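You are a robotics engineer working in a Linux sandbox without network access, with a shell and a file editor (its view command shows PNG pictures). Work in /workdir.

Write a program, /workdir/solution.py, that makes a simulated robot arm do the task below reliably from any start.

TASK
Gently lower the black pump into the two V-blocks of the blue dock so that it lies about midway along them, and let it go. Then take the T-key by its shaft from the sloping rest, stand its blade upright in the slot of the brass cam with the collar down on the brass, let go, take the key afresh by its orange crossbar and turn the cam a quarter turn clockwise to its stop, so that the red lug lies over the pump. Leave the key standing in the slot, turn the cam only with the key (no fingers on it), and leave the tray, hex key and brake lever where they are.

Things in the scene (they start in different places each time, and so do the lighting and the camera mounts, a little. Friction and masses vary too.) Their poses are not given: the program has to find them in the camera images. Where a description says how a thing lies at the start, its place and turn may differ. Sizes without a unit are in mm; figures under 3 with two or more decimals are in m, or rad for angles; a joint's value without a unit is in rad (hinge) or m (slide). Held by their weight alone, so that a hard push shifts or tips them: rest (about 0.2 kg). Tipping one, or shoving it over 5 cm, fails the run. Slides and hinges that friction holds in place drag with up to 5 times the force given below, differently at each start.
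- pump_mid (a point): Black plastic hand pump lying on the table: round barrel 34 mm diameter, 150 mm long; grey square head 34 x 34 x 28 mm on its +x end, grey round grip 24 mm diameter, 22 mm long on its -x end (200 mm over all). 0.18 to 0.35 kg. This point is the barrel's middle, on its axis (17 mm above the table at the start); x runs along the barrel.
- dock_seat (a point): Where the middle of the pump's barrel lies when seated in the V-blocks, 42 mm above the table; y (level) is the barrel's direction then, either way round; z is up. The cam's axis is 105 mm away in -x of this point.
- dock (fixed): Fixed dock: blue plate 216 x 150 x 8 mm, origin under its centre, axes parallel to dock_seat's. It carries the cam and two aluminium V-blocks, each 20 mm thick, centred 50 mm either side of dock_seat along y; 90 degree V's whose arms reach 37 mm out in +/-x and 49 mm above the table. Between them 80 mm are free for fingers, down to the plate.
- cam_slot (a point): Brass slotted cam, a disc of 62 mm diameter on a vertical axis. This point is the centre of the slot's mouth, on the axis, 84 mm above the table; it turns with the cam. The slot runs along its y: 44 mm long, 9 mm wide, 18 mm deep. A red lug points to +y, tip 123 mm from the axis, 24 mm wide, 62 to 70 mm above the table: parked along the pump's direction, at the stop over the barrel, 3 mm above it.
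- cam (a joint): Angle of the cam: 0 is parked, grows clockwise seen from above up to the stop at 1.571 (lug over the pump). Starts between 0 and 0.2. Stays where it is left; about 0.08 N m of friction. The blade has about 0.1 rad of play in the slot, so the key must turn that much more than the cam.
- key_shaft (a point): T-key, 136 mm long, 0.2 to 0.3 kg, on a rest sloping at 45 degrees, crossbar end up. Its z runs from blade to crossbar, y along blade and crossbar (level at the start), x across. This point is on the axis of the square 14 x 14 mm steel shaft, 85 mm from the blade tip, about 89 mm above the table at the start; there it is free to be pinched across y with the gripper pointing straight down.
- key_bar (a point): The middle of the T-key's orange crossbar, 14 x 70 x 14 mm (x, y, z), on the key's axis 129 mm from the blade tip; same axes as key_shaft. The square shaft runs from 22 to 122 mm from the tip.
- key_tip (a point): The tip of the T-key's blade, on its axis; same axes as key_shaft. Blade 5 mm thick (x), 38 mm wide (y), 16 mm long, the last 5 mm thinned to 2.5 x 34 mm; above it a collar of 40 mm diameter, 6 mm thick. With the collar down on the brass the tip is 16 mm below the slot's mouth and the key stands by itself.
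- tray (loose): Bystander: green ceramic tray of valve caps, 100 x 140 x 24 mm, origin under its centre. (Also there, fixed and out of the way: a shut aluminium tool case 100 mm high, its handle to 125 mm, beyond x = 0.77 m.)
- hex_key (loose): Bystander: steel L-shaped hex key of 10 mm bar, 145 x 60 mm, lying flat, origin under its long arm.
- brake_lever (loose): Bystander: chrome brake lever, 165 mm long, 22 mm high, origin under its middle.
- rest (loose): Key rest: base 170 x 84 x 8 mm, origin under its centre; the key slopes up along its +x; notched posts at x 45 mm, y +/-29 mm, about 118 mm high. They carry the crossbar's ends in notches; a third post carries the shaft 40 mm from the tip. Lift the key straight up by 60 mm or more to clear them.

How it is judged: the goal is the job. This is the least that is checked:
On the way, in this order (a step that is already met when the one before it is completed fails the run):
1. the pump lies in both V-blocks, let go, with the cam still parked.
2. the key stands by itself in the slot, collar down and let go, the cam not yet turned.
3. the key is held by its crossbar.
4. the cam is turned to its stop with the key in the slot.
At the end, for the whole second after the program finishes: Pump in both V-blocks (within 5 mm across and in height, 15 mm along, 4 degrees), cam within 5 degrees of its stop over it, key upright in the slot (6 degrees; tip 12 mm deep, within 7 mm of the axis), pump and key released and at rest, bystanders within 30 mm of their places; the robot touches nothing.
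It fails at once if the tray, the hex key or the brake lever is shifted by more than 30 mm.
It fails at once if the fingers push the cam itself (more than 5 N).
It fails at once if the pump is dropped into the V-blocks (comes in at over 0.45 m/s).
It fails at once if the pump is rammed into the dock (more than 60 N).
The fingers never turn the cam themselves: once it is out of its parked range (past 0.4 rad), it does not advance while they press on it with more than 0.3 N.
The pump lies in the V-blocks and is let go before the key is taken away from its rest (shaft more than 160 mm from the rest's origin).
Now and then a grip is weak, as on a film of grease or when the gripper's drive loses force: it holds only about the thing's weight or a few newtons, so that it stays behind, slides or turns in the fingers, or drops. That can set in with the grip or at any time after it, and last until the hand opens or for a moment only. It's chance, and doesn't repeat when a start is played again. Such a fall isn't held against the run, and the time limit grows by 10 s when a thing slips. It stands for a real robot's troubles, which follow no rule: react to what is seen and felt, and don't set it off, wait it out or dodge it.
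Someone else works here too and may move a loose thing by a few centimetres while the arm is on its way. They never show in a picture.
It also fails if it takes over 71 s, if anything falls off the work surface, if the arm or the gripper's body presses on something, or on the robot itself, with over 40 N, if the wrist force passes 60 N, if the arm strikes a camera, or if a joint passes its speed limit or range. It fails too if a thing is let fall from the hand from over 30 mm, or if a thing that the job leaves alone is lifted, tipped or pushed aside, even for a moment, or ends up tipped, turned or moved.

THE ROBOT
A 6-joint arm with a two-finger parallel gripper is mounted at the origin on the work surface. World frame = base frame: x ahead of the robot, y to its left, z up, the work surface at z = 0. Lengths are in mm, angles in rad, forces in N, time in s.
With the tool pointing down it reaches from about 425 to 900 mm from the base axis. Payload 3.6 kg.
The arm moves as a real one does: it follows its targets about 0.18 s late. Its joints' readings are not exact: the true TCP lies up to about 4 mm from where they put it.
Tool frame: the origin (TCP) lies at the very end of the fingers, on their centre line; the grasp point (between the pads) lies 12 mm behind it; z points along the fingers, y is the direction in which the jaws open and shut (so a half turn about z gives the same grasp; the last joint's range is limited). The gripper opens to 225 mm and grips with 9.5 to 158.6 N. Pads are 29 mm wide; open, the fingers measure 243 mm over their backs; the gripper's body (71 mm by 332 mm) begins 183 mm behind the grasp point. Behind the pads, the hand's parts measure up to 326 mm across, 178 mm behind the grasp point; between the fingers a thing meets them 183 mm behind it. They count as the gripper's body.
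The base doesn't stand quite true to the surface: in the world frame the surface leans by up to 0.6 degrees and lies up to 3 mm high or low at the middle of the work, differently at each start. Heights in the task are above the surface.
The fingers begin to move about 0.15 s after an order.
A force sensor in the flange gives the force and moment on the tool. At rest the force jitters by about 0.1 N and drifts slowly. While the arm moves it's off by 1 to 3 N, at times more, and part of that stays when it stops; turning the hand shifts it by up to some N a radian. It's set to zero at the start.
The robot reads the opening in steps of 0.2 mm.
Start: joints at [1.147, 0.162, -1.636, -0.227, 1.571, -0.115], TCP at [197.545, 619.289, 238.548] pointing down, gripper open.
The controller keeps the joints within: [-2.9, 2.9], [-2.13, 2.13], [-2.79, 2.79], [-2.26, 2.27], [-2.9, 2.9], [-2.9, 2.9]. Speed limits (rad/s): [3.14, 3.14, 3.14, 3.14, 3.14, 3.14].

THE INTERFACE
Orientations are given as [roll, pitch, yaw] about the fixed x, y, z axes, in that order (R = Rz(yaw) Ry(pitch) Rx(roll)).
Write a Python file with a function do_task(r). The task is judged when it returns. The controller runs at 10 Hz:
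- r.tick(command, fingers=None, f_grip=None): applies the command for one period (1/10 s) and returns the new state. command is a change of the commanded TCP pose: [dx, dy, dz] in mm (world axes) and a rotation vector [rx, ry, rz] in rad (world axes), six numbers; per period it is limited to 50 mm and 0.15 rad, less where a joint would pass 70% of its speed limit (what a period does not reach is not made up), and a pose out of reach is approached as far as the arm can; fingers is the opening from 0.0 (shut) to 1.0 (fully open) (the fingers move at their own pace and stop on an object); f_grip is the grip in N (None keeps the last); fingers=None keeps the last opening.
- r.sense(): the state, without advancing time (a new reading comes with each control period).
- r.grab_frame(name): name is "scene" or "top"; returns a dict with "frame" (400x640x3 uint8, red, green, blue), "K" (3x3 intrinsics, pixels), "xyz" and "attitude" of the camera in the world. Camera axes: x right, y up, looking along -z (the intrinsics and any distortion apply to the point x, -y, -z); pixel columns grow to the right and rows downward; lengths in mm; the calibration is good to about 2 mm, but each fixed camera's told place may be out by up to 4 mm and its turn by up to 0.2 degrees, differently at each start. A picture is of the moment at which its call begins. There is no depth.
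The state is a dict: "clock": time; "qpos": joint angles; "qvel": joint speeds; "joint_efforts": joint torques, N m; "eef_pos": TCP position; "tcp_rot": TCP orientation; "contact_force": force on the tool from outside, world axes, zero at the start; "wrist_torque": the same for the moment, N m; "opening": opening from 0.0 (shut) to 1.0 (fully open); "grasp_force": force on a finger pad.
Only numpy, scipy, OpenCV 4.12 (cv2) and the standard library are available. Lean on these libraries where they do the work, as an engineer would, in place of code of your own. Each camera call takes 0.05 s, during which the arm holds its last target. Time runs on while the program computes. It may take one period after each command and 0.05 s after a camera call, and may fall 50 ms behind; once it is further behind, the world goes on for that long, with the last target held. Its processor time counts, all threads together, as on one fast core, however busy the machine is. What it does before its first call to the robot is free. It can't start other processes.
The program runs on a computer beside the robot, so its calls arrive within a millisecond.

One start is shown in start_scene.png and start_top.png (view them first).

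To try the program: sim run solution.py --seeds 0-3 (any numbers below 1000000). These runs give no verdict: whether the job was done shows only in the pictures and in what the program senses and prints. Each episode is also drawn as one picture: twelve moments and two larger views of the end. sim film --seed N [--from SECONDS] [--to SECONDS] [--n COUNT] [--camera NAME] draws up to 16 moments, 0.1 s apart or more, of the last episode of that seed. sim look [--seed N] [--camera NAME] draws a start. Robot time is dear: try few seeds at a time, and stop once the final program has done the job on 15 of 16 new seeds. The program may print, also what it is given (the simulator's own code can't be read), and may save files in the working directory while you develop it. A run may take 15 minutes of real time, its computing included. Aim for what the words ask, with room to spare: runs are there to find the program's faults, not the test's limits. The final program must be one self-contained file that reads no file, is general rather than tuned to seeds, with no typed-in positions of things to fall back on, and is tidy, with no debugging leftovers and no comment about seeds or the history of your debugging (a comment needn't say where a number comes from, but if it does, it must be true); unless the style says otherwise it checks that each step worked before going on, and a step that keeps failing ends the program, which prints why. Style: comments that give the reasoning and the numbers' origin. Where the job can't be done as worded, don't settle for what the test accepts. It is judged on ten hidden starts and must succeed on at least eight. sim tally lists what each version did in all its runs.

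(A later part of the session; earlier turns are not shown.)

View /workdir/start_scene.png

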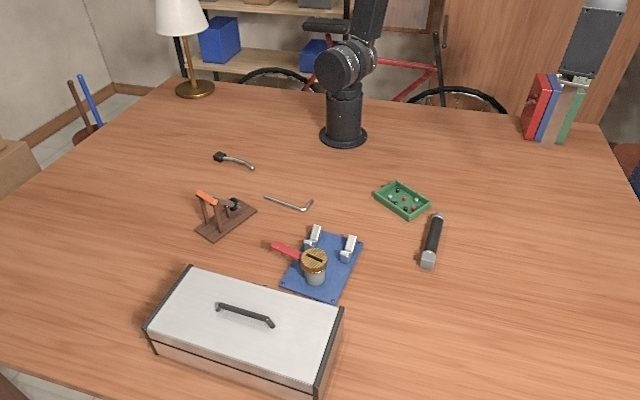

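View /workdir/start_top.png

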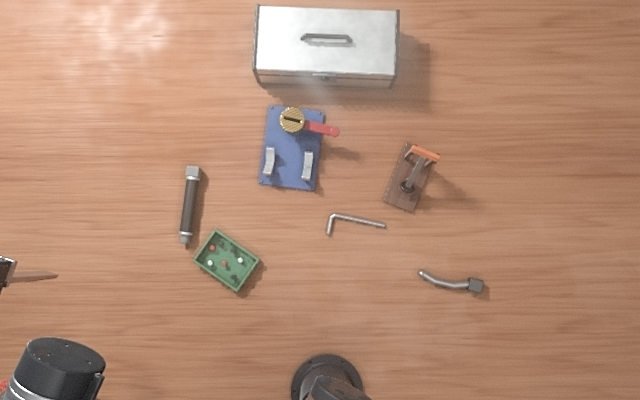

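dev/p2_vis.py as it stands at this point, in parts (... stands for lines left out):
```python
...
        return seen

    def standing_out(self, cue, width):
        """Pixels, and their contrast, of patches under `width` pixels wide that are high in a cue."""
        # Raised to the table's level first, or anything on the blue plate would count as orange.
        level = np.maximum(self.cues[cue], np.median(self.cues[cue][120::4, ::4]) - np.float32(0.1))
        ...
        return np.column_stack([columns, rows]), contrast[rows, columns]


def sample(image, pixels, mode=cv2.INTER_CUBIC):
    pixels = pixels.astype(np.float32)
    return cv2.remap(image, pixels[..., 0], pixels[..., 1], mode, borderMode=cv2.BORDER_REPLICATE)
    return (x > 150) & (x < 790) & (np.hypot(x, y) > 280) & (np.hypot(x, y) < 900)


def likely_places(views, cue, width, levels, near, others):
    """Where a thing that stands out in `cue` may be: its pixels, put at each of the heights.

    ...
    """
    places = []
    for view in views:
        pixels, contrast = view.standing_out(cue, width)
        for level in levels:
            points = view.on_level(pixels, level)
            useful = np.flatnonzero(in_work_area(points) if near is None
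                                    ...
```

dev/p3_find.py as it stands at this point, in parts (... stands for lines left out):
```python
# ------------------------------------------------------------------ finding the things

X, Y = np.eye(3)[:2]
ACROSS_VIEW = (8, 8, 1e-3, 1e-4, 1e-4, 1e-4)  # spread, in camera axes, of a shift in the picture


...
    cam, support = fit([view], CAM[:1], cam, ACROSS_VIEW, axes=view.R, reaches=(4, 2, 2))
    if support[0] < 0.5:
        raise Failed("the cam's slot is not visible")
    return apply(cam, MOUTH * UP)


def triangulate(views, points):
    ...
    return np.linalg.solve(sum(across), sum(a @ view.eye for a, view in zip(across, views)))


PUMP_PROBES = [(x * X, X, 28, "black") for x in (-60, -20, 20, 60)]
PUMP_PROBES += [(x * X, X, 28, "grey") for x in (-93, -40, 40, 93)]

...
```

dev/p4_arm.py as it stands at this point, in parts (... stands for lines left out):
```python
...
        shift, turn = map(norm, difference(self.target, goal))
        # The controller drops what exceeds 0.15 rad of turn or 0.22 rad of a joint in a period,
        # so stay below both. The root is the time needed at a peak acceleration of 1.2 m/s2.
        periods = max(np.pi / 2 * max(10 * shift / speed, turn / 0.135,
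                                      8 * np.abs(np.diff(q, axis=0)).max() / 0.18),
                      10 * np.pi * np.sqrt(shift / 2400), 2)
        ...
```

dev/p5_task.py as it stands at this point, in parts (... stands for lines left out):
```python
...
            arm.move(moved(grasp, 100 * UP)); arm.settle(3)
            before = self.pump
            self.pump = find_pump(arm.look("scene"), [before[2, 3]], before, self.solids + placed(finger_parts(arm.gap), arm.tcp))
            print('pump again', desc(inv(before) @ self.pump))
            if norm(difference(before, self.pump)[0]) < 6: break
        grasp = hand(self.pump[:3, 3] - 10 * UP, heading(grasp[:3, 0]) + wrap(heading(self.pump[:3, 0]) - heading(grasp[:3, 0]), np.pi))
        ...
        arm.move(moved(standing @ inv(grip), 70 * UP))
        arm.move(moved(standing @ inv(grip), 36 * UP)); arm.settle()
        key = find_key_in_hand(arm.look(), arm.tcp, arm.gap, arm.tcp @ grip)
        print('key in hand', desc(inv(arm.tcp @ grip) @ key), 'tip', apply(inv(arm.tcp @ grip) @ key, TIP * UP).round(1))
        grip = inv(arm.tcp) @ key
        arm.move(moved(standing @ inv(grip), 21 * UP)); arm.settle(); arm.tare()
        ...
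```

```bash
cd /workdir; cat > dev/p0_doc.py <<'E'
"""Seat the pump in the dock, stand the T-key in the cam, and turn the cam with the key.

Things are found by fitting the outlines of their known shapes to both camera pictures, after
the cameras have been trimmed on the robot's own fingers. Each thing is looked at again just
before it is taken and while it is held, is set down by touch, and is checked after release.

The key is not pinched with the hand pointing straight down: the hand would then have to lean by
45 degrees at the cam, which is beyond this arm's joint ranges. The lean is shared between the
rest and the cam instead.
"""
E
python3 - <<'E'
s=open('dev/p1_geom.py').read()
a=s.index("def finger_parts");b=s.index("HAND_BODY =")
s=s[:a]+'''# The finger on the +y side of the shut hand, fitted to the camera pictures: a red pad 104 mm long
# on a plate that tapers from 34 x 14 mm at its root to 29 x 7 mm at its tip.
FINGER = [box(28, (0, 2), (-104, 0), "red"),
          Part([(x * width / 2, y, z) for z, width, back in ((0, 29, 7), (-185, 34, 14))
                for x in (-1, 1) for y in (2, back)])]
'''+s[b:]
a=s.index("LINKS = [");b=s.index("def placed")
links=s[a:b].rstrip()+"\n"; s=s[:a]+s[b:]
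s=s.replace("HAND_BODY = box(75, 336, (-335, -195))\n","HAND_BODY = box(75, 336, (-335, -190))\n"+links+'''

def finger_poses(gap):
    return [pose((0, gap / 2, 0)), pose((0, -gap / 2, 0), np.pi)]
''')
s=s[:s.index("def clearance")]+'''def skin(parts, spacing=7):
    """Points along the parts' edges, for clearance checks."""
    triangles = np.concatenate([part.corners[ConvexHull(part.corners).simplices] for part in parts])
    points = np.linspace(triangles, np.roll(triangles, 1, axis=1), 30).reshape(-1, 3)
    return points[np.unique(points // spacing, axis=0, return_index=True)[1]]


PUMP_SKIN, KEY_SKIN, FINGER_SKIN, BODY_SKIN = skin(PUMP, 10), skin(KEY), skin(FINGER), skin([HAND_BODY], 25)


def hand_skin(gap):
    return np.concatenate([BODY_SKIN] + [apply(T, FINGER_SKIN) for T in finger_poses(gap)])


def clearance(points, poses, solids):
    """The least distance from the solids of the points, carried through the poses."""
    swept = np.concatenate([apply(T, points) for T in poses])
    swept = swept[swept[:, 2] < max(240, swept[:, 2].min() + 1)]  # the standing key ends at 204 mm
    return min(part.distance(apply(inv(T), swept)).min() for part, T in solids)


'''
s=s.replace('''LOADED_REST =''','''SHAFT_POST = box((-22, -6), 20, (8, 58))
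LOADED_REST =''').replace('''COLUMN = rod(52, 8, 62)
''','''COLUMN = rod(52, 8, 66)
''').replace('''# The finger on the +y''','''TOOL_CASE = box((770, 1100), 700, (0, 125))
TABLE = box(3000, 3000, (-100, 0))

# The finger on the +y''').replace('''"red")]


TOOL_CASE''','''"red")]
TOOL_CASE''').replace('''def difference(''','''def raised(T, z):
    """T lifted to the height z, unless it is higher already."""
    return moved(T, max(z - T[2, 3], 0) * UP)


def difference(''').replace('''def apply(''','''def alike(A, B, shift, turn):
    """Whether two poses agree to within a shift and a turn."""
    return all(norm(d) < limit for d, limit in zip(difference(A, B), (shift, turn)))


def apply(''').replace("UP = np.array([0.0, 0.0, 1.0])\n","inv, norm = np.linalg.inv, np.linalg.norm\nX, Y, UP = np.eye(3)\n").replace("inv, norm = np.linalg.inv, np.linalg.norm\n\n# ---","# ---")
s=s.replace("(points @ self.planes[:, :3].T + self.planes[:, 3]).max(axis=1)","(self.planes[:, :3] @ points.T + self.planes[:, 3:]).max(axis=0)")
open('dev/p1_geom.py','w').write(s)

s=open('dev/p2_vis.py').read()
a=s.index('        """Pixels, and their contrast');b=s.index("def sample(")
s=s[:a]+'''        """A map of how far patches under `width` pixels wide rise above their surroundings in a cue."""
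        # Raised to the table's level first, or anything on the blue plate would count as orange.
        level = np.maximum(self.cues[cue], np.median(self.cues[cue][120::4, ::4]) - np.float32(0.1))
        return cv2.morphologyEx(level, cv2.MORPH_TOPHAT, np.ones((width, width), np.uint8))


'''+s[b:]
s=s.replace('''        pixels, contrast = view.standing_out(cue, width)
''','''        stride = width // 8
        contrast = view.standing_out(cue, width)[::stride, ::stride]
        pixels, contrast = np.argwhere(contrast > 0.1)[:, ::-1] * stride, contrast[contrast > 0.1]
''').replace("levels, near, others):","levels, near, others, most=400):").replace("[:400]","[:most]").replace("[:2000]","[:5 * most]")
open('dev/p2_vis.py','w').write(s)

s=open('dev/p3_find.py').read()
s=s.replace("X, Y = np.eye(3)[:2]\n","").replace("    return apply(cam, MOUTH * UP)\n","    return apply(cam, (MOUTH + 1.2) * UP)  # against the rest of the dock, the dark shows 1.2 mm deep\n")
s=s[:s.index("PUMP_PROBES =")]+'''def find_cam_angle(views, dock, others):
    """The cam's angle anywhere in its range, from the red lug."""
    probes = [(np.array([0, y, 70]), Y, 24, "red") for y in range(50, 120, 13)]
    turns = [dock @ pose(yaw=-a) for a in np.linspace(0, CAM_STOP, 25)]
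    guess, = search(views, dock[None, :3, 3], turns, probes, keep=1)
    cam, _ = fit(views, CAM[2:], guess, (0.3, 0.3, 0.3, 1e-4, 1e-4, 0.2), placed(CAM[1:2], dock) + others)
    return -difference(dock, cam)[1][2]


PUMP_PROBES = [(x * X, X, 28, "black") for x in (-60, -20, 20, 60)]
PUMP_PROBES += [(x * X, X, 28, "grey") for x in (-93, -40, 40, 93)]


def best_fit(tries, weights, least):
    """The pose whose outline is best borne out, or None if that is under the share `least`."""
    merits = [np.average(support, weights=weights) for _, support in tries]
    print('    merit', weights, np.round(merits, 2), tries[np.argmax(merits)][1].round(2) if tries else '')  #DBG
    return tries[np.argmax(merits)][0] if tries and max(merits) > least else None


def fit_pump(views, guesses, spread, others, axes=np.eye(3)):
    tries = [fit(views, PUMP, guess, spread, others, axes, (7, 5, 3, 3)) for guess in guesses]
    return best_fit(tries, (2, 1, 1), 0.5)


def find_pump(views, levels, spread, others):
    """The pump anywhere in the work area, its middle near one of the heights `levels`; or None."""
    places = likely_places(views, "grey", 27, levels, None, others)
    turns = [pose(yaw=a) for a in np.arange(0, np.pi, 0.13)]
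    guesses = [guess @ pose(yaw=end) for guess in search(views, places, turns, PUMP_PROBES)
               for end in (0, np.pi)]
    return fit_pump(views, guesses, spread, others)


def turns_near(T):
    return [pose(yaw=a) @ T for a in np.linspace(-0.6, 0.6, 11)]


def follow_pump(views, last, others):
    """The pump where it was last seen or pushed a little way from there; or None."""
    places = likely_places(views, "grey", 27, [last[2, 3]], last, others)
    guesses = search(views, places, turns_near(last), PUMP_PROBES, keep=1) + [last]
    return fit_pump(views, guesses, on_table(views), others)


# Seen from the middle of the crossbar: orange along the bar, the black collar, the rest's tall posts.
KEY_PROBES = [(y * Y, Y, 17, "orange") for y in (-29, -10, 10, 29)]
KEY_PROBES += [((COLLAR + 3 - BAR) * UP + y * Y, Y, 30, "black") for y in (-13, 13)]
SHAFT_PROBES = [(-z * UP, UP, 16, "grey") for z in (30, 55, 80)]
BAR_ON_REST = KEY_ON_REST @ pose(BAR * UP)
POST_PROBES = [(apply(inv(BAR_ON_REST), (45, y, z)), BAR_ON_REST[2, :3], 13, "dark")
               for y in (-29, 29) for z in (40, 80)]


def find_loaded_rest(views, table, near, others):
    """The rest with the key on it, or None; `table` is the height of the surface there."""
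    bar = None if near is None else near @ BAR_ON_REST
    places = likely_places(views, "orange", 15, [table + BAR_ON_REST[2, 3]], bar, others)
    if near is None:
        turns, ends = [pose(yaw=a) @ BAR_ON_REST for a in np.arange(0, 2 * np.pi, 0.13)], (0, np.pi)
    else:
        turns, ends = turns_near(bar), (0,)
    # The short crossbar tells its heading only roughly, so the fit starts from several.
    guesses = [moved(bar, turn=(end + a) * UP) @ inv(BAR_ON_REST)
               for bar in search(views, places, turns, KEY_PROBES + POST_PROBES, keep=1)
               for end in ends for a in (-0.15, 0, 0.15)]
    tries = [fit(views, LOADED_REST, rest, on_table(views), others, reaches=(5, 4, 3, 2, 1.5))
             for rest in guesses + ([] if near is None else [near])]
    return best_fit(tries, (2, 0, 0, 2, 1, 1, 0), 0.55)


def find_empty_rest(views, near, others):
    """The rest without the key, near where it was last seen; or None."""
    guesses = [moved(near, (x, y, 0)) for x, y in ((0, 0), (-14, -14), (-14, 14), (14, -14), (14, 14))]
    tries = [fit(views, REST, rest, on_table(views[:1]), others, reaches=(7, 5, 3, 2, 1.5))
             for rest in guesses]
    return best_fit(tries, (4, 1, 1), 0.5)


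def fit_key(views, guesses, spread, others, axes=np.eye(3), least=0.5):
    tries = [fit(views, KEY, guess, spread, others, axes, (5, 4, 3, 2, 1.5)) for guess in guesses]
    return best_fit(tries, (3, 2, 1, 0), least)


def find_loose_key(views, table, others):
    """The key wherever it has fallen, or None."""
    top, scene = views
    lying = likely_places([top], "orange", 15, [table + 9], None, others[-len(CAM):], most=150)
    # It may lean on something: also try the heights at which the other camera sees orange too.
    column = np.concatenate([top.on_level(top.project(lying), z) for z in range(15, 200, 6)])
    orange = sample(scene.standing_out("orange", 15), scene.project(column)[None])[0]
    orange *= scene.visible(column, others[-len(CAM):])
    turns = [pose(yaw=a, pitch=b) for a in np.arange(0, 2 * np.pi, 0.15) for b in np.arange(0.2, 2.3, 0.25)]
    bars = [bar for places in (lying, column[np.argsort(-orange)[:150]])
            for bar in search(views, places, turns, KEY_PROBES + SHAFT_PROBES)]
    return fit_key(views, [bar @ pose(-BAR * UP) for bar in bars], ANY_WAY, others)


def find_key_in_hand(views, tcp, expected, others):
    """The key between the fingers, or None. The pads leave it free only in their own plane."""
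    spread = (5, 2, 5, 0.005, 0.1, 0.005)
    key = fit_key(views, [expected], spread, others, tcp[:3, :3], least=0.7)
    if key is not None:
        return key
    places = apply(tcp, [(x, 0, z) for x in range(-90, 91, 5) for z in range(-110, 51, 5)])
    turns = [expected @ pose(pitch=a) for a in np.arange(-1.0, 2.0, 0.1)]
    guesses = [bar @ pose(-BAR * UP) for bar in search(views, places, turns, KEY_PROBES)]
    return fit_key(views, guesses + [expected], spread, others, tcp[:3, :3])


'''
s=s.replace("ACROSS_VIEW =","ANY_WAY = (10, 10, 10, 0.3, 0.3, 0.3)  # spread for a thing that has fallen\nACROSS_VIEW =")
open('dev/p3_find.py','w').write(s)

s=open('dev/p4_arm.py').read()
s=s[:s.index("    def look(")]+'''    def fingers(self):
        return [(part, self.tcp @ T) for T in finger_poses(self.gap) for part in FINGER]

    def look(self, *names):
        blockers = arm_parts(self.state["qpos"], self.tcp)
        shots = [(self.r.grab_frame(name), self.trims[name]) for name in names or self.trims]
        return [View(shot, trim, blockers) for shot, trim in shots]

    def step(self, target=None):
        target = self.target if target is None else target
        self.state = self.r.tick(np.concatenate(difference(self.target, target)), self.jaws, self.grip)
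        self.target = target
        if self.held and self.gap < self.held / 2:
            self.held = None
            raise Retry("it slipped out of the fingers")

    def settle(self, within=1.3):
        """Wait, for 1.2 s at most, until the arm is within so many mm of its target."""
        for _ in range(12):
            if alike(self.tcp, self.target, within, 0.01) and norm(self.state["qvel"]) < 0.015 * within:
                return
            self.step()

    def move(self, goal, speed=600.0, guard=None):
        """A straight move with a half-cosine profile; a force over `guard` N breaks it off."""
        if alike(self.target, goal, 0.05, 1e-4):
            return
        q = np.array([joints(T) for T in between(self.target, goal, np.linspace(0, 1, 9))])
        if not np.all(np.abs(q[1:]) < JOINT_RANGE - 0.01):
            raise Retry("the way there is out of the arm's reach")
        shift, turn = map(norm, difference(self.target, goal))
        # The controller drops what exceeds 50 mm, 0.15 rad of turn or 0.22 rad of a joint in a
        # period, so stay below all three. The root is the time at a peak acceleration of 1.2 m/s2.
        periods = max(np.pi / 2 * max(shift / min(speed / 10, 48), turn / 0.135,
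                                      8 * np.abs(np.diff(q, axis=0)).max() / 0.18),
                      10 * np.pi * np.sqrt(shift / 2400), 2)
        shares = (1 - np.cos(np.linspace(0, np.pi, int(np.ceil(periods)) + 1)[1:])) / 2
        if guard:
            self.tare()
        for T in between(self.target, goal, shares):
            self.step(T)
            if guard and norm(self.wrench[:3]) > guard:
                self.step(self.tcp)  # the arm trails its target: taking that lead back stops it
                raise Retry("the hand met something on its way")

    def give(self):
        """A small shift that yields to the force on the tool, beyond the 2 N that may be error."""
        force = self.wrench[:3]
        return np.sign(force) * np.clip(0.04 * (np.abs(force) - 2), 0, 0.5)

    def open(self, gap):
        self.jaws, self.held = gap / STROKE, None
        for _ in range(20):
            if abs(self.gap - gap) < 4:
                return
            self.step()
        raise Retry("the fingers do not open")

    def close(self, width, grip):
        """Grip a thing of the given width, and check that it is between the pads."""
        self.jaws, self.grip = 0.0, grip
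        gaps = []
        while len(gaps) < 20 and (len(gaps) < 4 or gaps[-2] - gaps[-1] > 0.3):
            self.step()
            gaps.append(self.gap)
        if abs(self.gap - width) > 3:
            raise Retry(f"the fingers closed to {self.gap:.1f} mm, not {width} mm")
        self.held = width

    def creep(self, floor, speed=4.5):
        """Sink to the height `floor`, and return the force of a touch on the way (else None).

        The arm is stiff and answers two periods late, so the speed sets the force of a touch:
        12 mm/s gave 48 N in a trial, 3.5 mm/s about 5 N.
        """
        while self.target[2, 3] > floor:
            self.step(moved(self.target, self.give() * (1, 1, 0) - speed / 10 * UP))
            force = self.wrench[:3]
            if force[2] > 2.5 or norm(force[:2]) > 8:
                self.step(moved(self.target, (1 + 0.2 * speed) * UP))  # takes the target's lead back
                return max(force, self.wrench[:3], key=norm)
        return None


'''
s=s.replace("speed=600.0","speed=480.0").replace("shift / min(speed / 10, 48)","10 * shift / speed")
open('dev/p4_arm.py','w').write(s)
E
cat > dev/p5_task.py <<'E'
# ------------------------------------------------------------------ the job

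# Grips in N: a firm one for carrying, and a light one near contact, so that a misjudged
# height makes the thing slide in the pads rather than load the wrist.
FIRM, LIGHT = 50.0, 20.0
BARREL, SHAFT = 34, 14
KEY_GAP = 36.0  # 11 mm to either side of the shaft or crossbar
PLAY = 0.1  # of the blade in the slot


def shaft_grasp(angle, depth=11.0):
    """The TCP in the key's frame, for fingers that cross the shaft at `angle`.

    The lower corner of the 29 mm wide tips reaches `depth` past the axis, and the fingers' edge
    passes the crossbar by 8 mm. The tips stay 55 to 68 mm from the blade's tip: clear of the
    post at 40 mm, and with the pads round the key's centre of mass (77 mm by its volumes).
    """
    x = depth - 14.5 * np.cos(angle)
    z = BAR - 7 - (8 + 15.5 + (7 + x) * np.cos(angle)) / np.sin(angle)
    return hand((x, 0, np.clip(z, TIP + 55, TIP + 68)), 0, angle)


def showing_pose(views):
    """A pose in free air that shows both cameras a pad, against the plainest background."""
    options = [hand((x, y, 190), -0.7, 0.5) for x in range(540, 701, 40) for y in range(120, 361, 40)]
    around = list(itertools.product((-20, 0, 20), (-55, -45, -35, 35, 45, 55), range(-110, 21, 10)))
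    cost = np.zeros(len(options))
    for view, (cue, weight) in itertools.product(views, (("dark", 1), ("red", 5))):
        busy = cv2.blur(np.abs(cv2.Laplacian(view.cues[cue], -1)), (5, 5))
        cost += weight * sample(busy, view.project([apply(T, around) for T in options])).mean(axis=1)
    return [options[i] for i in np.argsort(cost)]


class Job:
    """What is known of the scene, and the steps. `pump` and `key` are None while held or lost."""

    def __init__(self, r):
        self.arm = Arm(r)
        self.dock = self.cam_angle = self.table = self.clutter = None
        self.pump = self.key = self.rest = None
        self.in_hand = None  # pose of the held thing in the tool frame
        self.engaged = False  # the fingers are round a thing, or were when it slipped

    def run(self):
        self.calibrate()
        for name, step in (("seating the pump", self.seat_pump), ("standing the key", self.stand_key),
                           ("turning the cam", self.turn_cam)):
            for _ in range(5):
                try:
                    step()
                    break
                except Retry as trouble:
                    reason = f"{name}: {trouble}"
                    print(f"{self.arm.state['clock']:.1f} s, {reason}")
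            else:
                raise Failed(f"five attempts failed, the last in {reason}")
            print(f"{self.arm.state['clock']:.1f} s, {name}: done")

    # ---- the scene

    def calibrate(self):
        """Trim the cameras on the fingers and find everything.

        The errors of a camera and of the arm add up to over 10 mm, while the blade's tip has only
        3 mm to spare in the slot. After the trim, the cameras agree with the arm's own readings.
        """
        arm = self.arm
        first = arm.look()
        self.dock, self.cam_angle = find_dock(first[0])
        arm.jaws = 90 / STROKE
        for show in showing_pose(first)[:3]:
            arm.move(show)
            arm.settle()
            fingers = [part.at(T) for T in finger_poses(arm.gap) for part in FINGER]
            fits = [fit([view], fingers, arm.tcp, ACROSS_VIEW, axes=view.R, reaches=(6, 4, 3, 2, 2))
                    for view in arm.look()]
            print('  fingers', [((T - arm.tcp)[:3, 3].round(1), s.round(2)) for T, s in fits])  #DBG
            if all(np.sort(support)[1:].mean() > 0.5 for _, support in fits):  # one pad faces away
                break
        else:
            raise Failed("the fingers were not found in the pictures")
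        for view, (seen, _) in zip(first, fits):
            view.aim(seen[:3, 3], arm.tcp[:3, 3])
        # What disagreement is left between the cameras is taken out at the slot, where it matters.
        mouths = [find_mouth(view, self.dock, self.cam_angle) for view in first]
        mouth = triangulate(first, mouths)
        print('  mouth miss', (first[0].project(mouths[0]) - first[0].project(mouth)).round(2))  #DBG
        arm.trims = {name: view.aim(seen, mouth) for name, view, seen in zip(arm.trims, first, mouths)}
        self.dock[:3, 3] = mouth - MOUTH * UP
        self.table = self.dock[2, 3]

        self.pump = find_pump(first, [self.table + BARREL / 2], on_table(first), self.fixtures())
        self.rest = find_loaded_rest(first, self.table, None, self.fixtures())
        if self.pump is None or self.rest is None:
            raise Failed("the pump or the key on its rest was not found")
        self.key = self.rest @ KEY_ON_REST
        # Whatever else is greyer than the wood is a bystander, to be kept clear of in grasping.
        spots = likely_places(first[:1], "grey", 27, [self.table + 12], None, (), most=3000)
        apart = np.min([part.distance(apply(inv(T), spots)) for part, T in self.solids()], axis=0)
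        self.clutter = cKDTree(spots[(apart > 12) & first[0].visible(spots, self.solids())])
        print('  found', desc(self.dock), round(self.cam_angle, 3), desc(self.pump), desc(self.rest))  #DBG

    def fixtures(self):
        rest = [] if self.rest is None else placed([*REST, SHAFT_POST], self.rest)
        return rest + dock_solids(self.dock, self.cam_angle)

    def solids(self, without=None):
        loose = [placed(parts, T) for parts, T in ((PUMP, self.pump), (KEY, self.key))
                 if T is not None and parts is not without]
        return sum(loose, []) + self.fixtures()

    def in_the_way(self, of):
        """All that may hide a thing from a camera, besides the arm."""
        return self.arm.fingers() + self.solids(without=of)

    def seat_for(self, pump):
        """The seated pump's pose, the same way round as `pump`."""
        side = np.sign(pump[:3, 0] @ self.dock[:3, 1]) or 1
        return self.dock @ pose(SEAT, side * np.pi / 2)

    def pump_seated(self):
        """Within 8 of the 15 mm allowed along the blocks, and in the V's as far as the cameras tell."""
        if self.pump is None:
            return False
        error = inv(self.seat_for(self.pump)) @ self.pump
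        print('  seat error', desc(error))  #DBG
        return np.all(np.abs(error[:3, 3]) < (8, 5, 5)) and norm(error[1:3, 0]) < 0.06

    def standing_pose(self):
        """The key's pose with its collar down on the brass, its x axis away from the V-blocks."""
        return self.dock @ pose((0, 0, MOUTH - BLADE_LENGTH - TIP), np.pi - self.cam_angle)

    def in_slot(self, key, proud=3.5):
        """Whether the key is upright with its blade in the slot and its collar under `proud` mm up."""
        if key is None:
            return False
        error = inv(self.standing_pose()) @ key
        collar = apply(error, COLLAR * UP) - COLLAR * UP
        print('  slot error', collar.round(1), desc(error)[3:])  #DBG
        return norm(collar[:2]) < 7 and abs(collar[2]) < proud and norm(error[:2, 2]) < 0.1

    def on_rest(self):
        return alike(self.key, self.rest @ KEY_ON_REST, 4, 0.08)

    def survey(self):
        """Take the arm out of both pictures and find the loose things afresh."""
        side = np.sign(self.arm.target[1, 3]) or 1
        self.travel(pose(yaw=1.15 * side) @ hand((600, 0, 220), -0.7 * side))
        self.arm.settle(6)
        views = self.arm.look()
        self.cam_angle = find_cam_angle(views, self.dock, [])
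        dock = dock_solids(self.dock, self.cam_angle)
        if self.pump is not None:
            self.pump = fit_pump(views, [self.pump], ANY_WAY, self.fixtures())
        if self.pump is None:
            self.pump = find_pump(views, self.table + np.array([17, 42, 62]), ANY_WAY, self.fixtures())
        rest = find_loaded_rest(views, self.rest[2, 3], self.rest, dock)
        self.key = None
        if rest is not None:
            self.key = fit_key(views, [rest @ KEY_ON_REST], ANY_WAY, dock + placed(REST, rest), least=0.65)
        if self.key is None:
            rest = find_empty_rest(views, self.rest, dock)
        self.rest = self.rest if rest is None else rest
        if self.key is None:
            self.key = fit_key(views, [self.standing_pose()], ANY_WAY, self.solids(), least=0.65)
        if self.key is None:
            self.key = find_loose_key(views, self.table, self.solids())
        print('  survey', round(self.cam_angle, 3), desc(self.pump), desc(self.key), desc(self.rest))  #DBG
        if self.pump is None or self.key is None:
            raise Retry("the pump or the key is nowhere to be seen")

    # ---- getting about

    def travel(self, goal, load=None):
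        """Go up, across and down to `goal`, at the lowest height that clears everything by 15 mm."""
        arm = self.arm
        points = hand_skin(max(arm.gap, arm.jaws * STROKE))
        if load is not None:
            points = np.vstack([points, apply(self.in_hand, load)])
        # The table's top is put at the height of the tallest bystander, the 24 mm tray.
        solids = self.solids() + [(TOOL_CASE, pose()), (TABLE, pose((self.table + 24) * UP))]
        for height in self.table + np.array([0, 85, 115, 140, 165, 195, 225, 260, 300]):
            ends = [raised(T, height) for T in (arm.target, goal)]
            path = between(*ends, np.linspace(0, 1, 8 + int(norm(difference(*ends)[0]) / 25)))
            if clearance(points, path, solids) > 15 and joint_room(*path[::-3]) > 0.02:
                break
        else:
            raise Retry("there is no clear way to the next place")
        for T in (*ends, goal):
            arm.move(T)

    def take(self, thing, grasp, width):
        """Come straight down on a thing, grip it and lift it off."""
        arm = self.arm
        arm.move(raised(grasp, arm.target[2, 3] - 8))
        self.engaged = True
        arm.move(grasp, 110, guard=10)
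        arm.settle()
        arm.close(width, FIRM)
        self.in_hand = inv(arm.tcp) @ thing
        # Slowly at first: the joints stick when they reverse, which bends the path by some 4 mm.
        arm.move(moved(arm.target, 15 * UP), 45)

    def let_go(self):
        """Open, and draw the fingers back along their own length."""
        arm = self.arm
        if arm.jaws == 0:
            arm.open(max(arm.gap, SHAFT) + 22)
        # Leaning fingers lie under the key's crossbar, so they first move away from it.
        aside = -10 * np.sign(arm.target[2, 0]) if abs(arm.target[2, 0]) > 0.3 else 0
        self.engaged = False
        arm.move(arm.target @ pose((aside, 0, -10)), 60)
        back = arm.target @ pose((0, 0, -50))
        arm.move(back if joint_room(back) > 0.02 else moved(arm.target, 20 * UP))

    def regroup(self):
        """Begin an attempt with the hand clear and the places of both loose things known."""
        if not self.arm.held:
            if self.engaged:
                self.let_go()
            if self.pump is None or self.key is None:
                self.survey()

    # ---- the pump

    def seat_pump(self):
        self.regroup()
        if self.pump_seated():
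            return
        if not self.arm.held:
            self.take_pump()
        laid = self.lay_pump()
        self.let_go()
        self.pump = follow_pump(self.arm.look("scene"), laid, self.in_the_way(PUMP))
        if not self.pump_seated():
            self.pump = None
            raise Retry("the pump does not lie midway in both V-blocks")

    def grasp_room(self, grasp, gap, of):
        """How far the open hand stays from everything but the thing it comes down on."""
        points = hand_skin(gap)
        bystanders = self.clutter.query(apply(grasp, points))[0].min() - 8
        way_down = [moved(grasp, h * UP) for h in (0, 15, 30, 45)]
        return min(clearance(points, way_down, self.solids(without=of)), max(bystanders, 2))

    def pump_grasp(self):
        """Across the barrel's middle; off-centre or less open only where something is in the way."""
        yaw = heading(self.arm.target[:3, 0])
        yaw += wrap(heading(self.pump[:3, 0]) - yaw, np.pi)
        if abs(wrap(yaw - heading(self.pump[:3, 3]))) > 2:  # well within joint 6's 2.9 rad
            yaw += np.pi
        options = []
        for offset, gap in itertools.product((0, -10, 10, -20, 20, -35, 35, -50, 50), (64, 52, 44)):
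            # The tips go 9 mm below the axis, which leaves 8 mm to the table.
            grasp = hand(apply(self.pump, offset * X) - 9 * UP, yaw)
            room = min(self.grasp_room(grasp, gap, PUMP), 7)
            if room > 1:
                options.append((room - abs(offset) / 12 - (64 - gap) / 8, grasp, gap))
            if room == 7 and gap == 64:
                break
        if not options:
            self.pump = None
            raise Retry("there is no room for the fingers beside the pump")
        return max(options, key=lambda option: option[0])[1:]

    def take_pump(self):
        arm = self.arm
        # It may have been moved meanwhile, so look again from just above it.
        for _ in range(4):
            grasp, gap = self.pump_grasp()
            arm.jaws = gap / STROKE
            self.travel(moved(grasp, 50 * UP))
            arm.settle(8)
            last, self.pump = self.pump, follow_pump(arm.look("scene"), self.pump, self.in_the_way(PUMP))
            if self.pump is None:
                raise Retry("the pump is no longer where it was")
            print('  pump again', desc(inv(last) @ self.pump), gap, desc(inv(last) @ grasp))  #DBG
            if alike(last, self.pump, 4, 0.06):
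                break
        else:
            raise Retry("the pump keeps moving")
        pump, self.pump = self.pump, None
        self.take(pump, pump @ inv(last) @ grasp, BARREL)
        # The jaws centre the barrel, and its roll about its own axis is of no account.
        axis = self.in_hand[:3, 0]
        self.in_hand = pose(self.in_hand[:3, 3] * (1, 0, 1), np.pi * (axis[0] < 0), -np.arcsin(axis[2]), np.pi)
        self.slide_from_under_lug()

    def slide_from_under_lug(self):
        """The lug overhangs the plate, so an end of the pump may lie beneath it."""
        pump = self.arm.target @ self.in_hand
        lug = self.fixtures()[-1:]
        for distance, turn in itertools.product((0, 15, 30, 45, 60), (0, -0.8, 0.8, -1.6, 1.6)):
            shift = distance * (self.dock @ pose(yaw=turn))[:3, 1]
            way_out = [moved(pump, share * shift) for share in (0.5, 1)]
            way_up = [moved(pump, shift + h * UP) for h in range(0, 61, 10)]
            if clearance(PUMP_SKIN, way_up, lug) > 10 and (
                    distance == 0 or clearance(PUMP_SKIN, way_out, self.solids()) > 4):
                if distance: print('  slide', shift)  #DBG
                self.arm.move(moved(self.arm.target, shift), 80)
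                return

    def check_pump_in_hand(self):
        """A weak grip lets it slide or turn. Smaller changes than the camera's error are ignored."""
        arm = self.arm
        expected = arm.tcp @ self.in_hand
        guesses = [expected @ pose((x, 0, 0), pitch=a)
                   for x, a in ((0, 0), (-22, 0), (22, 0), (0, -0.3), (0, 0.3), (0, -0.65), (0, 0.65))]
        seen = fit_pump(arm.look("scene"), guesses, (10, 0.5, 3, 1e-3, 0.2, 1e-3),
                        self.in_the_way(PUMP), arm.tcp[:3, :3])
        print('  pump in hand', None if seen is None else desc(inv(expected) @ seen))  #DBG
        if seen is not None and not alike(expected, seen, 5, 0.07):
            self.in_hand = inv(arm.tcp) @ seen

    def seating_pose(self):
        """The TCP that seats the held pump, as near to midway as the fingers' 80 mm of room allow."""
        seat = self.seat_for(self.arm.target @ self.in_hand)
        offset = inv(self.in_hand)[0, 3]
        return seat @ pose((np.clip(offset, -20, 20) - offset) * X) @ inv(self.in_hand)

    def lay_pump(self):
        """Lower the pump until the V-blocks bear it; returns where it should then lie."""
        arm = self.arm
        self.travel(moved(self.seating_pose(), 50 * UP), PUMP_SKIN)
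        arm.settle(4)
        self.check_pump_in_hand()
        goal = self.seating_pose()
        arm.grip = LIGHT
        for _ in range(3):
            arm.move(raised(goal, arm.target[2, 3] - 5))
            arm.move(moved(goal, 6 * UP), 80, guard=12)
            arm.settle(2)
            arm.tare()
            force = arm.creep(goal[2, 3] - 6)
            high = arm.tcp[2, 3] - goal[2, 3]
            print('  pump touch', force, round(high, 1), arm.state['clock'])  #DBG
            flank = 0 if force is None else force @ self.dock[:3, 0] / norm(force)
            if high < 3.5 or abs(flank) < 0.25:
                break
            # It met one flank. These slope at 45 degrees, so it is as far off centre as it is high.
            goal = moved(goal, np.sign(flank) * (high - 1) * self.dock[:3, 0])
            arm.move(moved(arm.target, 16 * UP), 60)
        return goal @ self.in_hand

    # ---- the key

    def stand_key(self):
        self.regroup()
        if self.in_slot(self.key):
            return
        if not self.arm.held:
            self.take_key()
        if not self.can_stand(inv(self.in_hand)):
            self.return_key()
            self.take_key()
        self.insert_key()
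        self.let_go()
        self.check_key_stands(self.arm.look("scene"))

    def check_key_stands(self, views):
        guesses = [self.standing_pose() @ pose(yaw=a) for a in (-PLAY, PLAY)]
        # One camera cannot tell height from distance; a key not in the slot then shows as off its axis.
        spread = (2, 2, 2 if len(views) > 1 else 0.1, 0.02, 0.02, 0.1)
        self.key = fit_key(views, guesses, spread, self.in_the_way(KEY))
        if not self.in_slot(self.key):
            self.key = None
            raise Retry("the key does not stand in the slot")

    def can_stand(self, grasp, room=0.03):
        """Whether the arm can stand the key in the slot when holding it so (TCP in the key's frame)."""
        tcp = self.standing_pose() @ grasp
        return (joint_room(tcp, moved(tcp, 70 * UP)) > room
                and clearance(hand_skin(KEY_GAP), [tcp], self.fixtures()) > 6)

    def key_grasp(self):
        """The steepest pinch on the rest (it passes the crossbar best) that the arm can take to the cam."""
        for angle in np.radians(np.arange(36, 19, -1)):
            if self.can_stand(shaft_grasp(angle + 0.035), 0.04):  # 2 degrees in hand for corrections
                return self.key @ shaft_grasp(angle)
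        raise Failed("the cam is too near the base for the arm to stand the key in it")

    def fallen_key_grasp(self):
        """A pinch on a fallen key that can take it to the cam, or failing that back to its rest."""
        options = []
        table = [(TABLE, pose(self.table * UP))]
        for side, degrees, along in itertools.product((0, np.pi), range(25, 86, 6), (0, -12, 15)):
            key, local = self.key @ pose(yaw=side), pose(along * UP) @ shaft_grasp(np.radians(degrees), 6)
            grasp, at_rest = key @ local, self.rest @ KEY_ON_REST @ local
            if grasp[2, 2] > -0.6 or (along and degrees < 55) or joint_room(grasp, moved(grasp, 90 * UP)) < 0.05:
                continue
            direct = self.can_stand(local, 0.08)
            if direct or (along >= 0 and joint_room(at_rest, moved(at_rest, 100 * UP)) > 0.12):
                room = min(self.grasp_room(grasp, KEY_GAP, KEY), clearance(hand_skin(KEY_GAP), [grasp], table), 6)
                if room > 1:
                    options.append((room + 3 * direct - grasp[2, 2], key, grasp))
        if not options:
            raise Failed("the key has fallen where the hand cannot take it by the shaft")
        _, self.key, grasp = max(options, key=lambda option: option[0])
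        return grasp

    def take_key(self):
        arm = self.arm
        arm.jaws = KEY_GAP / STROKE
        # It may have been moved meanwhile, so look again from just above it.
        for _ in range(4):
            resting = self.on_rest()
            grasp = self.key_grasp() if resting else self.fallen_key_grasp()
            self.travel(moved(grasp, 80 * UP))
            arm.settle(8)
            last, views = self.key, arm.look("scene")
            if resting:
                rest = find_loaded_rest(views, self.rest[2, 3], self.rest,
                                        arm.fingers() + dock_solids(self.dock, self.cam_angle))
                if rest is None:
                    self.key = None
                    raise Retry("the key is no longer where it was")
                self.rest, self.key = rest, rest @ KEY_ON_REST
            print('  key again', desc(inv(last) @ self.key), desc(inv(last) @ grasp))  #DBG
            if alike(last, self.key, 4, 0.06):
                break
        else:
            raise Retry("the key keeps moving")
        key, self.key = self.key, None
        self.take(key, key @ inv(last) @ grasp, SHAFT)
        arm.move(moved(arm.target, 95 * UP), 250)  # straight up, well past the 60 mm the posts need

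    def check_key_in_hand(self):
        arm = self.arm
        key = find_key_in_hand(arm.look(), arm.tcp, arm.tcp @ self.in_hand, self.in_the_way(KEY))
        if key is None:
            raise Retry("the key is not to be seen in the hand")
        print('  key in hand', desc(inv(arm.tcp @ self.in_hand) @ key), arm.state['clock'])  #DBG
        self.in_hand = inv(arm.tcp) @ key
        return key

    def return_key(self):
        """Lay a key that is held at an unusable angle back on its rest, to take it properly from there."""
        arm = self.arm
        self.travel(moved(self.rest @ KEY_ON_REST @ inv(self.in_hand), 60 * UP), KEY_SKIN)
        arm.settle()
        key = self.check_key_in_hand()
        rest = find_empty_rest(arm.look(), self.rest, arm.fingers() + placed(KEY, key))
        self.rest = self.rest if rest is None else rest
        goal = self.rest @ KEY_ON_REST @ inv(self.in_hand)
        arm.grip = LIGHT
        arm.move(moved(goal, 45 * UP))
        arm.move(moved(goal, 8 * UP), 60, guard=10)
        arm.settle(2)
        arm.tare()
        force = arm.creep(goal[2, 3] - 4, 6)
        print('  rest touch', force, arm.tcp[2, 3] - goal[2, 3], arm.state['clock'])  #DBG
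        self.let_go()
        self.key = self.rest @ KEY_ON_REST

    def insert_key(self):
        """Steer the blade into the slot by sight, and feel the collar down onto the brass."""
        arm = self.arm
        standing = self.standing_pose()
        self.travel(moved(standing @ inv(self.in_hand), (BLADE_LENGTH + 35) * UP), KEY_SKIN)
        arm.settle()
        self.check_key_in_hand()
        # The thinned tip has 3.25 mm to spare across the slot and 5 mm along it, so if it lands
        # on the brass, places this far apart leave no gap in the search.
        pattern = iter([(-4, 0, 0), (4, 0, 0), (0, -5, 0), (0, 5, 0), (-8, 0, 0), (8, 0, 0)])
        aim = np.zeros(3)
        for _ in range(6):
            if not self.can_stand(inv(self.in_hand)):
                raise Retry("the key has turned or slid too far in the fingers")
            goal = moved(standing @ inv(self.in_hand), aim)
            arm.grip = LIGHT
            arm.move(moved(goal, (BLADE_LENGTH + 4) * UP), 60, guard=10)
            arm.settle()
            arm.tare()
            # Slowly where the tip or the collar may land, faster in between.
            for height, speed in ((BLADE_LENGTH - 5, 4.5), (4, 9), (-5, 4.5)):
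                force = arm.creep(goal[2, 3] + height, speed)
                if force is not None:
                    break
            print('  key touch', force, round(arm.tcp[2, 3] - goal[2, 3], 1), arm.state['clock'])  #DBG
            if self.in_slot(self.check_key_in_hand(), proud=5):
                return
            if force is not None and norm(force[:2]) > 0.7 * force[2]:  # on an edge of the slot
                aim = aim + 2 * force * (1, 1, 0) / norm(force[:2])
            else:
                aim = standing[:3, :3] @ next(pattern)
            # A real lift: the sticking joints would not follow one of a few millimetres.
            arm.move(raised(moved(arm.target, 10 * UP), (standing @ inv(self.in_hand))[2, 3] + 32), 60)
        raise Retry("the blade does not find the slot")

    # ---- the cam

    def turn_cam(self):
        arm = self.arm
        self.stand_key()  # returns at once unless an earlier attempt upset the key
        self.take_crossbar()
        felt_stop = self.turn_to_stop()
        arm.move(moved(arm.target, turn=0.08 * UP))  # back within the blade's play, to unload it
        self.let_go()
        arm.settle(4)
        views = arm.look("scene")
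        self.cam_angle = find_cam_angle(views, self.dock, arm.fingers() + placed(KEY[1:], self.standing_pose()))
        print('  cam', round(self.cam_angle, 3), felt_stop)  #DBG
        self.check_key_stands(views)
        if self.cam_angle < CAM_STOP - (0.07 if felt_stop else 0.03):
            raise Retry(f"the cam is at {self.cam_angle:.2f} rad, short of its stop")
        self.pump = follow_pump(views, self.pump, self.in_the_way(PUMP))
        if not self.pump_seated():
            self.survey()
            if not self.pump_seated():
                raise Failed("the cam is turned, but the pump has left its seat")

    def left_to_turn(self, T):
        """For a hand across the crossbar: the turn to the stop, where its x is the dock's -x less the play."""
        return wrap(heading(T[:3, 0]) - heading(-self.dock[:3, 0])) + PLAY

    def take_crossbar(self):
        """Pinch the crossbar's 14 mm from above, with the tips level with its underside."""
        arm = self.arm
        arm.jaws = KEY_GAP / STROKE
        # The hand goes on the cam's axis, about which it is to turn.
        grasp = hand(apply(self.standing_pose(), (BAR - 7) * UP), heading(self.key[:3, 1]))
        if not -0.5 < self.left_to_turn(grasp) < np.pi - 0.5:
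            grasp = moved(grasp, turn=np.pi * UP)
        self.travel(moved(grasp, 35 * UP))
        arm.settle(3)
        self.key, self.engaged = None, True
        arm.move(grasp, 90, guard=10)
        arm.settle()
        arm.tare()
        arm.close(SHAFT, LIGHT)
        arm.held = None  # the cam carries the key, so a new attempt starts by letting go

    def turn_to_stop(self):
        """Turn clockwise, yielding to side forces; returns whether the stop was felt."""
        arm = self.arm
        arm.grip = 35.0  # over the 29 mm pads this holds 1 N m; friction takes at most 0.4 N m
        rate, drag = 0.0, [0.0]
        while (left := self.left_to_turn(arm.target)) > -0.15:
            rate = min(rate + 0.02, 0.08, max(0.018, left / 4))
            arm.step(moved(arm.target, arm.give(), -rate * UP))
            if abs(arm.gap - SHAFT) > 6 or norm(arm.wrench[:3]) > 35:  # turning in the pads, or jammed
                return False
            if left > 0.15:
                drag.append(arm.wrench[5])
            if arm.wrench[5] > (0.8 if left > 0.15 else max(np.median(drag[-6:]), 0.15) + 0.3):
                print('  stop', round(self.left_to_turn(arm.tcp), 3), arm.wrench.round(2), np.median(drag).round(2))  #DBG
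                return left < 0.15
        return False


def do_task(r):
    try:
        Job(r).run()
    except (Failed, Retry) as reason:
        print(f"Stopped: {reason}")
E
sed -i 's/from scipy.spatial import ConvexHull/from scipy.spatial import ConvexHull, cKDTree/' dev/p1_geom.py; sh dev/build.sh; sim run dev/run.py --seeds 4-7
```

```text
seed 4: ran (40.4 s, 0.3 s of it while the program computed)
  peaks (forces smoothed over 0.04 s; joint_speed as a share of its limit): {'wrist_N': 9.66, 'joint_speed': 0.46}
  printed:
      fingers [(array([-0.9, -4.4, -0.2]), array([0.  , 0.82, 0.5 , 1.  ])), (array([-1.5, -2.8,  2.7]), array([0.63, 1.  , 0.19, 0.74]))]
      mouth miss [ 0.06 -0.02]
        merit (2, 1, 1) [0.62 0.83 0.46 0.56] [0.97 0.74 0.63]
        merit (2, 0, 0, 2, 1, 1, 0) [0.88 0.88 0.89 0.49 0.5  0.5 ] [0.87 0.87 0.95 0.94 0.83 0.87 0.72]
      found [659.  -42.   -0.9  -0.   -0.  165.4] 0.173 [ 617.  -230.7   15.5    0.     0.  -105.6] [523.  411.7   0.9  -0.    0.   17.7]
      seat error [193.2 112.  -25.6   0.    0.   -1. ]
        merit (2, 1, 1) [0.51 0.8 ] [0.91 0.65 0.7 ]
      pump again [ 3.4 -0.4  0.  -0.   0.  -1.2] 64 [  0.  -0.  -9. 180.  -0.   0.]
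      slide [  7.77 -12.83  -0.  ]
        merit (2, 1, 1) [0.67 0.66 0.46 0.65 0.68 0.42 0.27] [0.95 0.3  0.52]
      pump in hand [-3.6 -0.1  1.6  0.   1.7 -0. ]
      pump touch [ 1.27 -0.02  4.16] -0.2 13.7
        merit (2, 1, 1) [0.38 0.63] [0.72 0.61 0.47]
      seat error [-7.4  0.2 -0.  -0.   0.   1.5]
    14.9 s, seating the pump: done
      slot error [-336.4  334.2  -42.8] [-0.  45.  42.3]
        merit (2, 0, 0, 2, 1, 1, 0) [0.92 0.92 0.93 0.93] [0.91 0.89 1.   0.97 0.91 0.9  0.38]
      key again [ 0.   0.3  0.  -0.  -0.   0. ] [ -0.7  -0.  -17.  180.  -36.    0. ]
        merit (3, 2, 1, 0) [0.8] [0.81 0.75 0.9  0.78]
      key in hand [-3.  -0.3 -2.1 -0.   0.3 -0. ] 23.6
      key touch [-1.32 -0.56  4.64] 1.0 28.7
        merit (3, 2, 1, 0) [0.82] [0.86 0.8  0.77 0.  ]
      key in hand [ 0.1  0.4  0.1 -0.  -0.1 -0. ] 28.7
      slot error [0.7 0.8 1.1] [-0.  -0.3 -0. ]
        merit (3, 2, 1, 0) [0.79 0.78] [0.69 0.93 0.8  0.  ]
      slot error [ 0.1  0.1 -0. ] [-0.2 -0.2 -1.9]
    30.1 s, standing the key: done
      slot error [ 0.1  0.1 -0. ] [-0.2 -0.2 -1.9]
      stop -0.04 [ 1.42  3.98  0.6  -0.42 -0.04  0.63] 0.2
      cam 1.598 True
        merit (3, 2, 1, 0) [0.9  0.84] [0.92 0.96 0.7  0.  ]
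      slot error [0.5 0.1 0. ] [ 0.1  0.1 -1.7]
        merit (2, 1, 1) [0.41 0.59] [0.65 0.63 0.42]
      seat error [-6.2 -1.2 -0.  -0.   0.   1.4]
    39.0 s, turning the cam: done
    log ac59ca
seed 5: ran (54.11 s, 0.56 s of it while the program computed)
  peaks (forces smoothed over 0.04 s; joint_speed as a share of its limit): {'wrist_N': 36.41, 'joint_speed': 0.52}
  printed:
      fingers [(array([ 0.2, -2.6,  0.1]), array([0.  , 0.81, 0.51, 0.96])), (array([ 0.2, -4. ,  1. ]), array([0.85, 1.  , 0.32, 0.74]))]
      mouth miss [-0.02  0.01]
        merit (2, 1, 1) [0.57 0.86 0.56 0.49] [0.99 0.66 0.78]
        merit (2, 0, 0, 2, 1, 1, 0) [0.87 0.88 0.87 0.31 0.51 0.56] [0.95 0.77 0.36 0.93 0.65 0.86 0.92]
      found [663.4 -36.9  -2.5  -0.   -0.  172.5] 0.105 [ 518.7  396.3   19.9   -0.     0.  -103.1] [ 479.8 -226.3   -5.2    0.     0.   -11. ]
      seat error [-410.7  -94.9  -19.6    0.     0.    -5.6]
        merit (2, 1, 1) [0.9 0.9] [1.   0.78 0.82]
      pump again [ 0.1 -0.   0.  -0.   0.   0.9] 64 [  0.   0.  -9. 180.   0. 180.]
    8.5 s, seating the pump: it slipped out of the fingers
        merit (2, 1, 1) [0.58 0.87 0.45 0.55] [0.99 0.68 0.82]
        merit (2, 0, 0, 2, 1, 1, 0) [0.87 0.86 0.86 0.86] [0.94 0.76 0.4  0.94 0.62 0.82 0.76]
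        merit (3, 2, 1, 0) [0.83] [0.94 0.65 0.88 0.8 ]
      survey 0.093 [ 522.3  395.1   20.1   -5.9    1.  -103.8] [ 494.  -228.9   84.5    0.4   45.   -10.4] [ 479.8 -226.3   -5.2    0.     0.   -11. ]
      seat error [-409.9  -91.2  -19.4   -5.9    1.    -6.3]
        merit (2, 1, 1) [0.9 0.9] [1.   0.78 0.81]
      pump again [ 0.3  0.1  0.  -0.  -0.   0.2] 64 [  0.2   0.9  -9.  174.1   1.  179.9]
        merit (2, 1, 1) [0.85 0.52 0.67 0.83 0.85 0.4  0.36] [0.93 1.   0.52]
      pump in hand [ 2.7  0.  -1.5  0.  -1.4 -0. ]
      pump touch [-8.34  0.86 14.55] 6.1 19.7083
      pump touch [1.86 0.07 2.7 ] 7.7 22.5083
      pump touch [-7.86 -1.54  2.03] -1.2 26.9083
        merit (2, 1, 1) [0.82 0.81] [0.95 0.87 0.52]
      seat error [ 4.6 -0.8 -0.   0.   0.   1.3]
    28.1 s, seating the pump: done
      slot error [-169.2 -226.3  -46.7] [ 0.4 45.   2.4]
        merit (2, 0, 0, 2, 1, 1, 0) [0.91 0.9  0.92 0.91] [1.   0.83 0.37 1.   0.62 0.87 0.5 ]
      key again [ 0.1  0.1 -0.9 -0.1 -0.  -0.3] [ -0.9   0.  -17.  180.  -35.    0. ]
        merit (3, 2, 1, 0) [0.83] [0.92 0.77 0.72 0.75]
      key in hand [ 0.2  0.   3.2  0.1  0.3 -0. ] 37.1083
      key touch [-1.6  -0.28  5.31] 1.0 42.3083
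        merit (3, 2, 1, 0) [0.89] [0.98 0.79 0.78 0.  ]
      key in hand [0.1 0.4 0.1 0.1 0.1 0. ] 42.3083
      slot error [0.5 0.9 1.1] [ 0.1 -0.  -0. ]
        merit (3, 2, 1, 0) [0.94 0.89] [0.98 0.92 0.86 0.  ]
      slot error [0.2 0.8 0. ] [ 0.4  0.4 -1.7]
    43.7 s, standing the key: done
      slot error [0.2 0.8 0. ] [ 0.4  0.4 -1.7]
      stop -0.034 [ 3.15 -3.83  7.66 -0.68  0.03  0.57] 0.16
      cam 1.585 True
        merit (3, 2, 1, 0) [0.92 0.94] [0.93 1.   0.84 0.  ]
      slot error [ 0.2  0.7 -0. ] [ 0.1  0.2 -1.5]
        merit (2, 1, 1) [0.58 0.74] [0.86 0.8  0.45]
      seat error [ 5.8 -0.4 -0.   0.   0.   0.9]
    52.8 s, turning the cam: done
    log 9c1415
seed 6: ran (40.53 s, 0.42 s of it while the program computed)
  peaks (forces smoothed over 0.04 s; joint_speed as a share of its limit): {'wrist_N': 12.86, 'joint_speed': 0.46}
  printed:
      fingers [(array([ 0. , -2.2, -0. ]), array([0.  , 0.8 , 0.77, 0.97])), (array([ 1.1, -2.9, -0.3]), array([0.55, 0.98, 0.07, 0.74]))]
      mouth miss [ 0.52 -0.17]
        merit (2, 1, 1) [0.64 0.81 0.63 0.8 ] [0.96 0.72 0.59]
        merit (2, 0, 0, 2, 1, 1, 0) [0.76 0.75 0.76 0.33 0.41 0.47] [0.78 0.86 0.47 0.66 0.79 0.87 0.81]
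      found [541.  -80.7   0.5   0.    0.  175.9] 0.041 [ 532.3  379.5   18.     0.    -0.  -129. ] [ 544.9 -299.1   -1.     0.     0.   -12.1]
      seat error [-458.3   63.2  -24.5    0.    -0.   -34.9]
        merit (2, 1, 1) [0.78 0.77] [0.93 0.57 0.7 ]
      pump again [ 3.9  0.  -0.  -0.   0.  -0.5] 64 [  -0.   -0.   -9. -180.   -0.  180.]
        merit (2, 1, 1) [0.71 0.73 0.49 0.7  0.73 0.53 0.28] [0.94 0.57 0.48]
      pump in hand [-1.3 -0.   0.8  0.  -0.1 -0. ]
      pump touch [-3.46 -1.22  7.54] 0.6 13.725
        merit (2, 1, 1) [0.47 0.71] [0.81 0.62 0.61]
      seat error [-1.4 -0.3 -0.   0.   0.   0.3]
    14.9 s, seating the pump: done
      slot error [  -4.  -213.4  -46.2] [ 0.  45.  -5.6]
        merit (2, 0, 0, 2, 1, 1, 0) [0.76 0.77 0.78 0.77] [0.9  0.9  0.59 0.6  0.75 0.9  0.62]
      key again [ 0.1 -0.1  0.1  0.2  0.  -0.2] [ -2.2   0.  -30.  180.  -24.    0. ]
        merit (3, 2, 1, 0) [0.83] [0.84 0.79 0.91 0.76]
      key in hand [-1.9 -0.9  1.4  0.   0.   0. ] 23.225
      key touch [-1.89  0.84  7.34] 0.3 28.725
        merit (3, 2, 1, 0) [0.83] [0.77 0.87 0.91 0.  ]
      key in hand [0.9 0.5 1.  0.  0.2 0. ] 28.725
      slot error [1.5 0.7 1.3] [-0.  0.  0.]
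        merit (3, 2, 1, 0) [0.8  0.82] [0.77 0.88 0.86 0.  ]
      slot error [ 0.4 -0.1  0. ] [ 0.4 -0.3  0. ]
    30.1 s, standing the key: done
      slot error [ 0.4 -0.1  0. ] [ 0.4 -0.3  0. ]
      stop -0.036 [ 2.92 -4.93  2.55  0.67  0.26  0.98] 0.26
      cam 1.551 True
        merit (3, 2, 1, 0) [0.88 0.87] [0.87 0.88 0.93 0.  ]
      slot error [0.8 0.3 0. ] [ 0.3  0.5 -6.2]
        merit (2, 1, 1) [0.33 0.62] [0.81 0.42 0.45]
      seat error [-0.  -1.3 -0.   0.   0.  -0.8]
    39.2 s, turning the cam: done
    log 88ba6d
seed 7: ran (39.47 s, 0.17 s of it while the program computed)
  peaks (forces smoothed over 0.04 s; joint_speed as a share of its limit): {'wrist_N': 12.36, 'joint_speed': 0.56}
  printed:
      fingers [(array([-0.1, -2.1, -0.1]), array([0.  , 0.71, 0.63, 1.  ])), (array([-0.3, -1.3,  0.7]), array([0.7 , 0.88, 0.22, 0.77]))]
      mouth miss [ 0.42 -0.07]
        merit (2, 1, 1) [0.86 0.66 0.86 0.53] [1.   0.76 0.69]
        merit (2, 0, 0, 2, 1, 1, 0) [0.51 0.49 0.37 0.86 0.86 0.86] [0.85 0.68 0.91 0.89 0.86 0.83 0.82]
      found [651.4 121.1   3.2  -0.   -0.  170.4] 0.142 [ 544.3 -195.2   19.9    0.    -0.    46.2] [513.2 335.5   3.8  -0.   -0.    8.4]
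      seat error [-329.8  -52.   -25.3   -0.    -0.   -34.2]
        merit (2, 1, 1) [0.83 0.86] [0.98 0.84 0.62]
      pump again [-1.3 -0.3  0.   0.  -0.   0.2] 64 [ -0.  -0.  -9. 180.   0.  -0.]
        merit (2, 1, 1) [0.72 0.41 0.52 0.72 0.72 0.21 0.32] [0.89 0.62 0.5 ]
      pump in hand [ 2.4 -0.  -2.5  0.   0.5 -0. ]
      pump touch [-7.31 -1.49 13.13] 2.4 13.4667
        merit (2, 1, 1) [0.46 0.77] [0.85 0.71 0.67]
      seat error [ 2.7 -0.5 -0.  -0.  -0.  -0.1]
    14.7 s, seating the pump: done
      slot error [-226.4  147.6  -44. ] [-0.  45.  26.2]
        merit (2, 0, 0, 2, 1, 1, 0) [0.85 0.85 0.84 0.85] [0.78 0.68 0.98 0.93 0.79 0.89 0.12]
      key again [-0.   0.4 -0.   0.3  0.  -0.3] [ -0.7   0.  -17.  180.  -36.    0. ]
        merit (3, 2, 1, 0) [0.84] [0.89 0.78 0.79 0.9 ]
      key in hand [-0.5 -1.   1.1 -0.  -0.3  0. ] 22.2667
      key touch [-0.44 -0.47  4.05] 0.1 27.6667
        merit (3, 2, 1, 0) [0.85] [0.84 0.88 0.87 0.  ]
      key in hand [-0.1  0.2 -0.1 -0.1  0.  -0. ] 27.6667
      slot error [ 0.3  0.7 -0.1] [ 0.  -0.1 -0. ]
        merit (3, 2, 1, 0) [0.8  0.81] [0.74 0.9  0.83 0.  ]
      slot error [ 0.5  0.6 -0. ] [-0.   0.2  0.6]
    29.1 s, standing the key: done
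      slot error [ 0.5  0.6 -0. ] [-0.   0.2  0.6]
      stop -0.034 [-2.79 -3.39  5.34  0.11  0.75  0.78] 0.3
      cam 1.572 True
        merit (3, 2, 1, 0) [0.88 0.84] [0.9  0.89 0.79 0.  ]
      slot error [0.8 1.4 0. ] [ 0.3  0.3 -5.7]
        merit (2, 1, 1) [0.46 0.71] [0.71 0.64 0.79]
      seat error [ 2.5 -0.6 -0.  -0.  -0.  -0.5]
    38.1 s, turning the cam: done
    log 002d73
seed 4 drawn, picture: /workdir/pics/film_19_4.png
seed 5 drawn, picture: /workdir/pics/film_19_5.png
seed 6 drawn, picture: /workdir/pics/film_19_6.png
seed 7 drawn, picture: /workdir/pics/film_19_7.png
4 run
```

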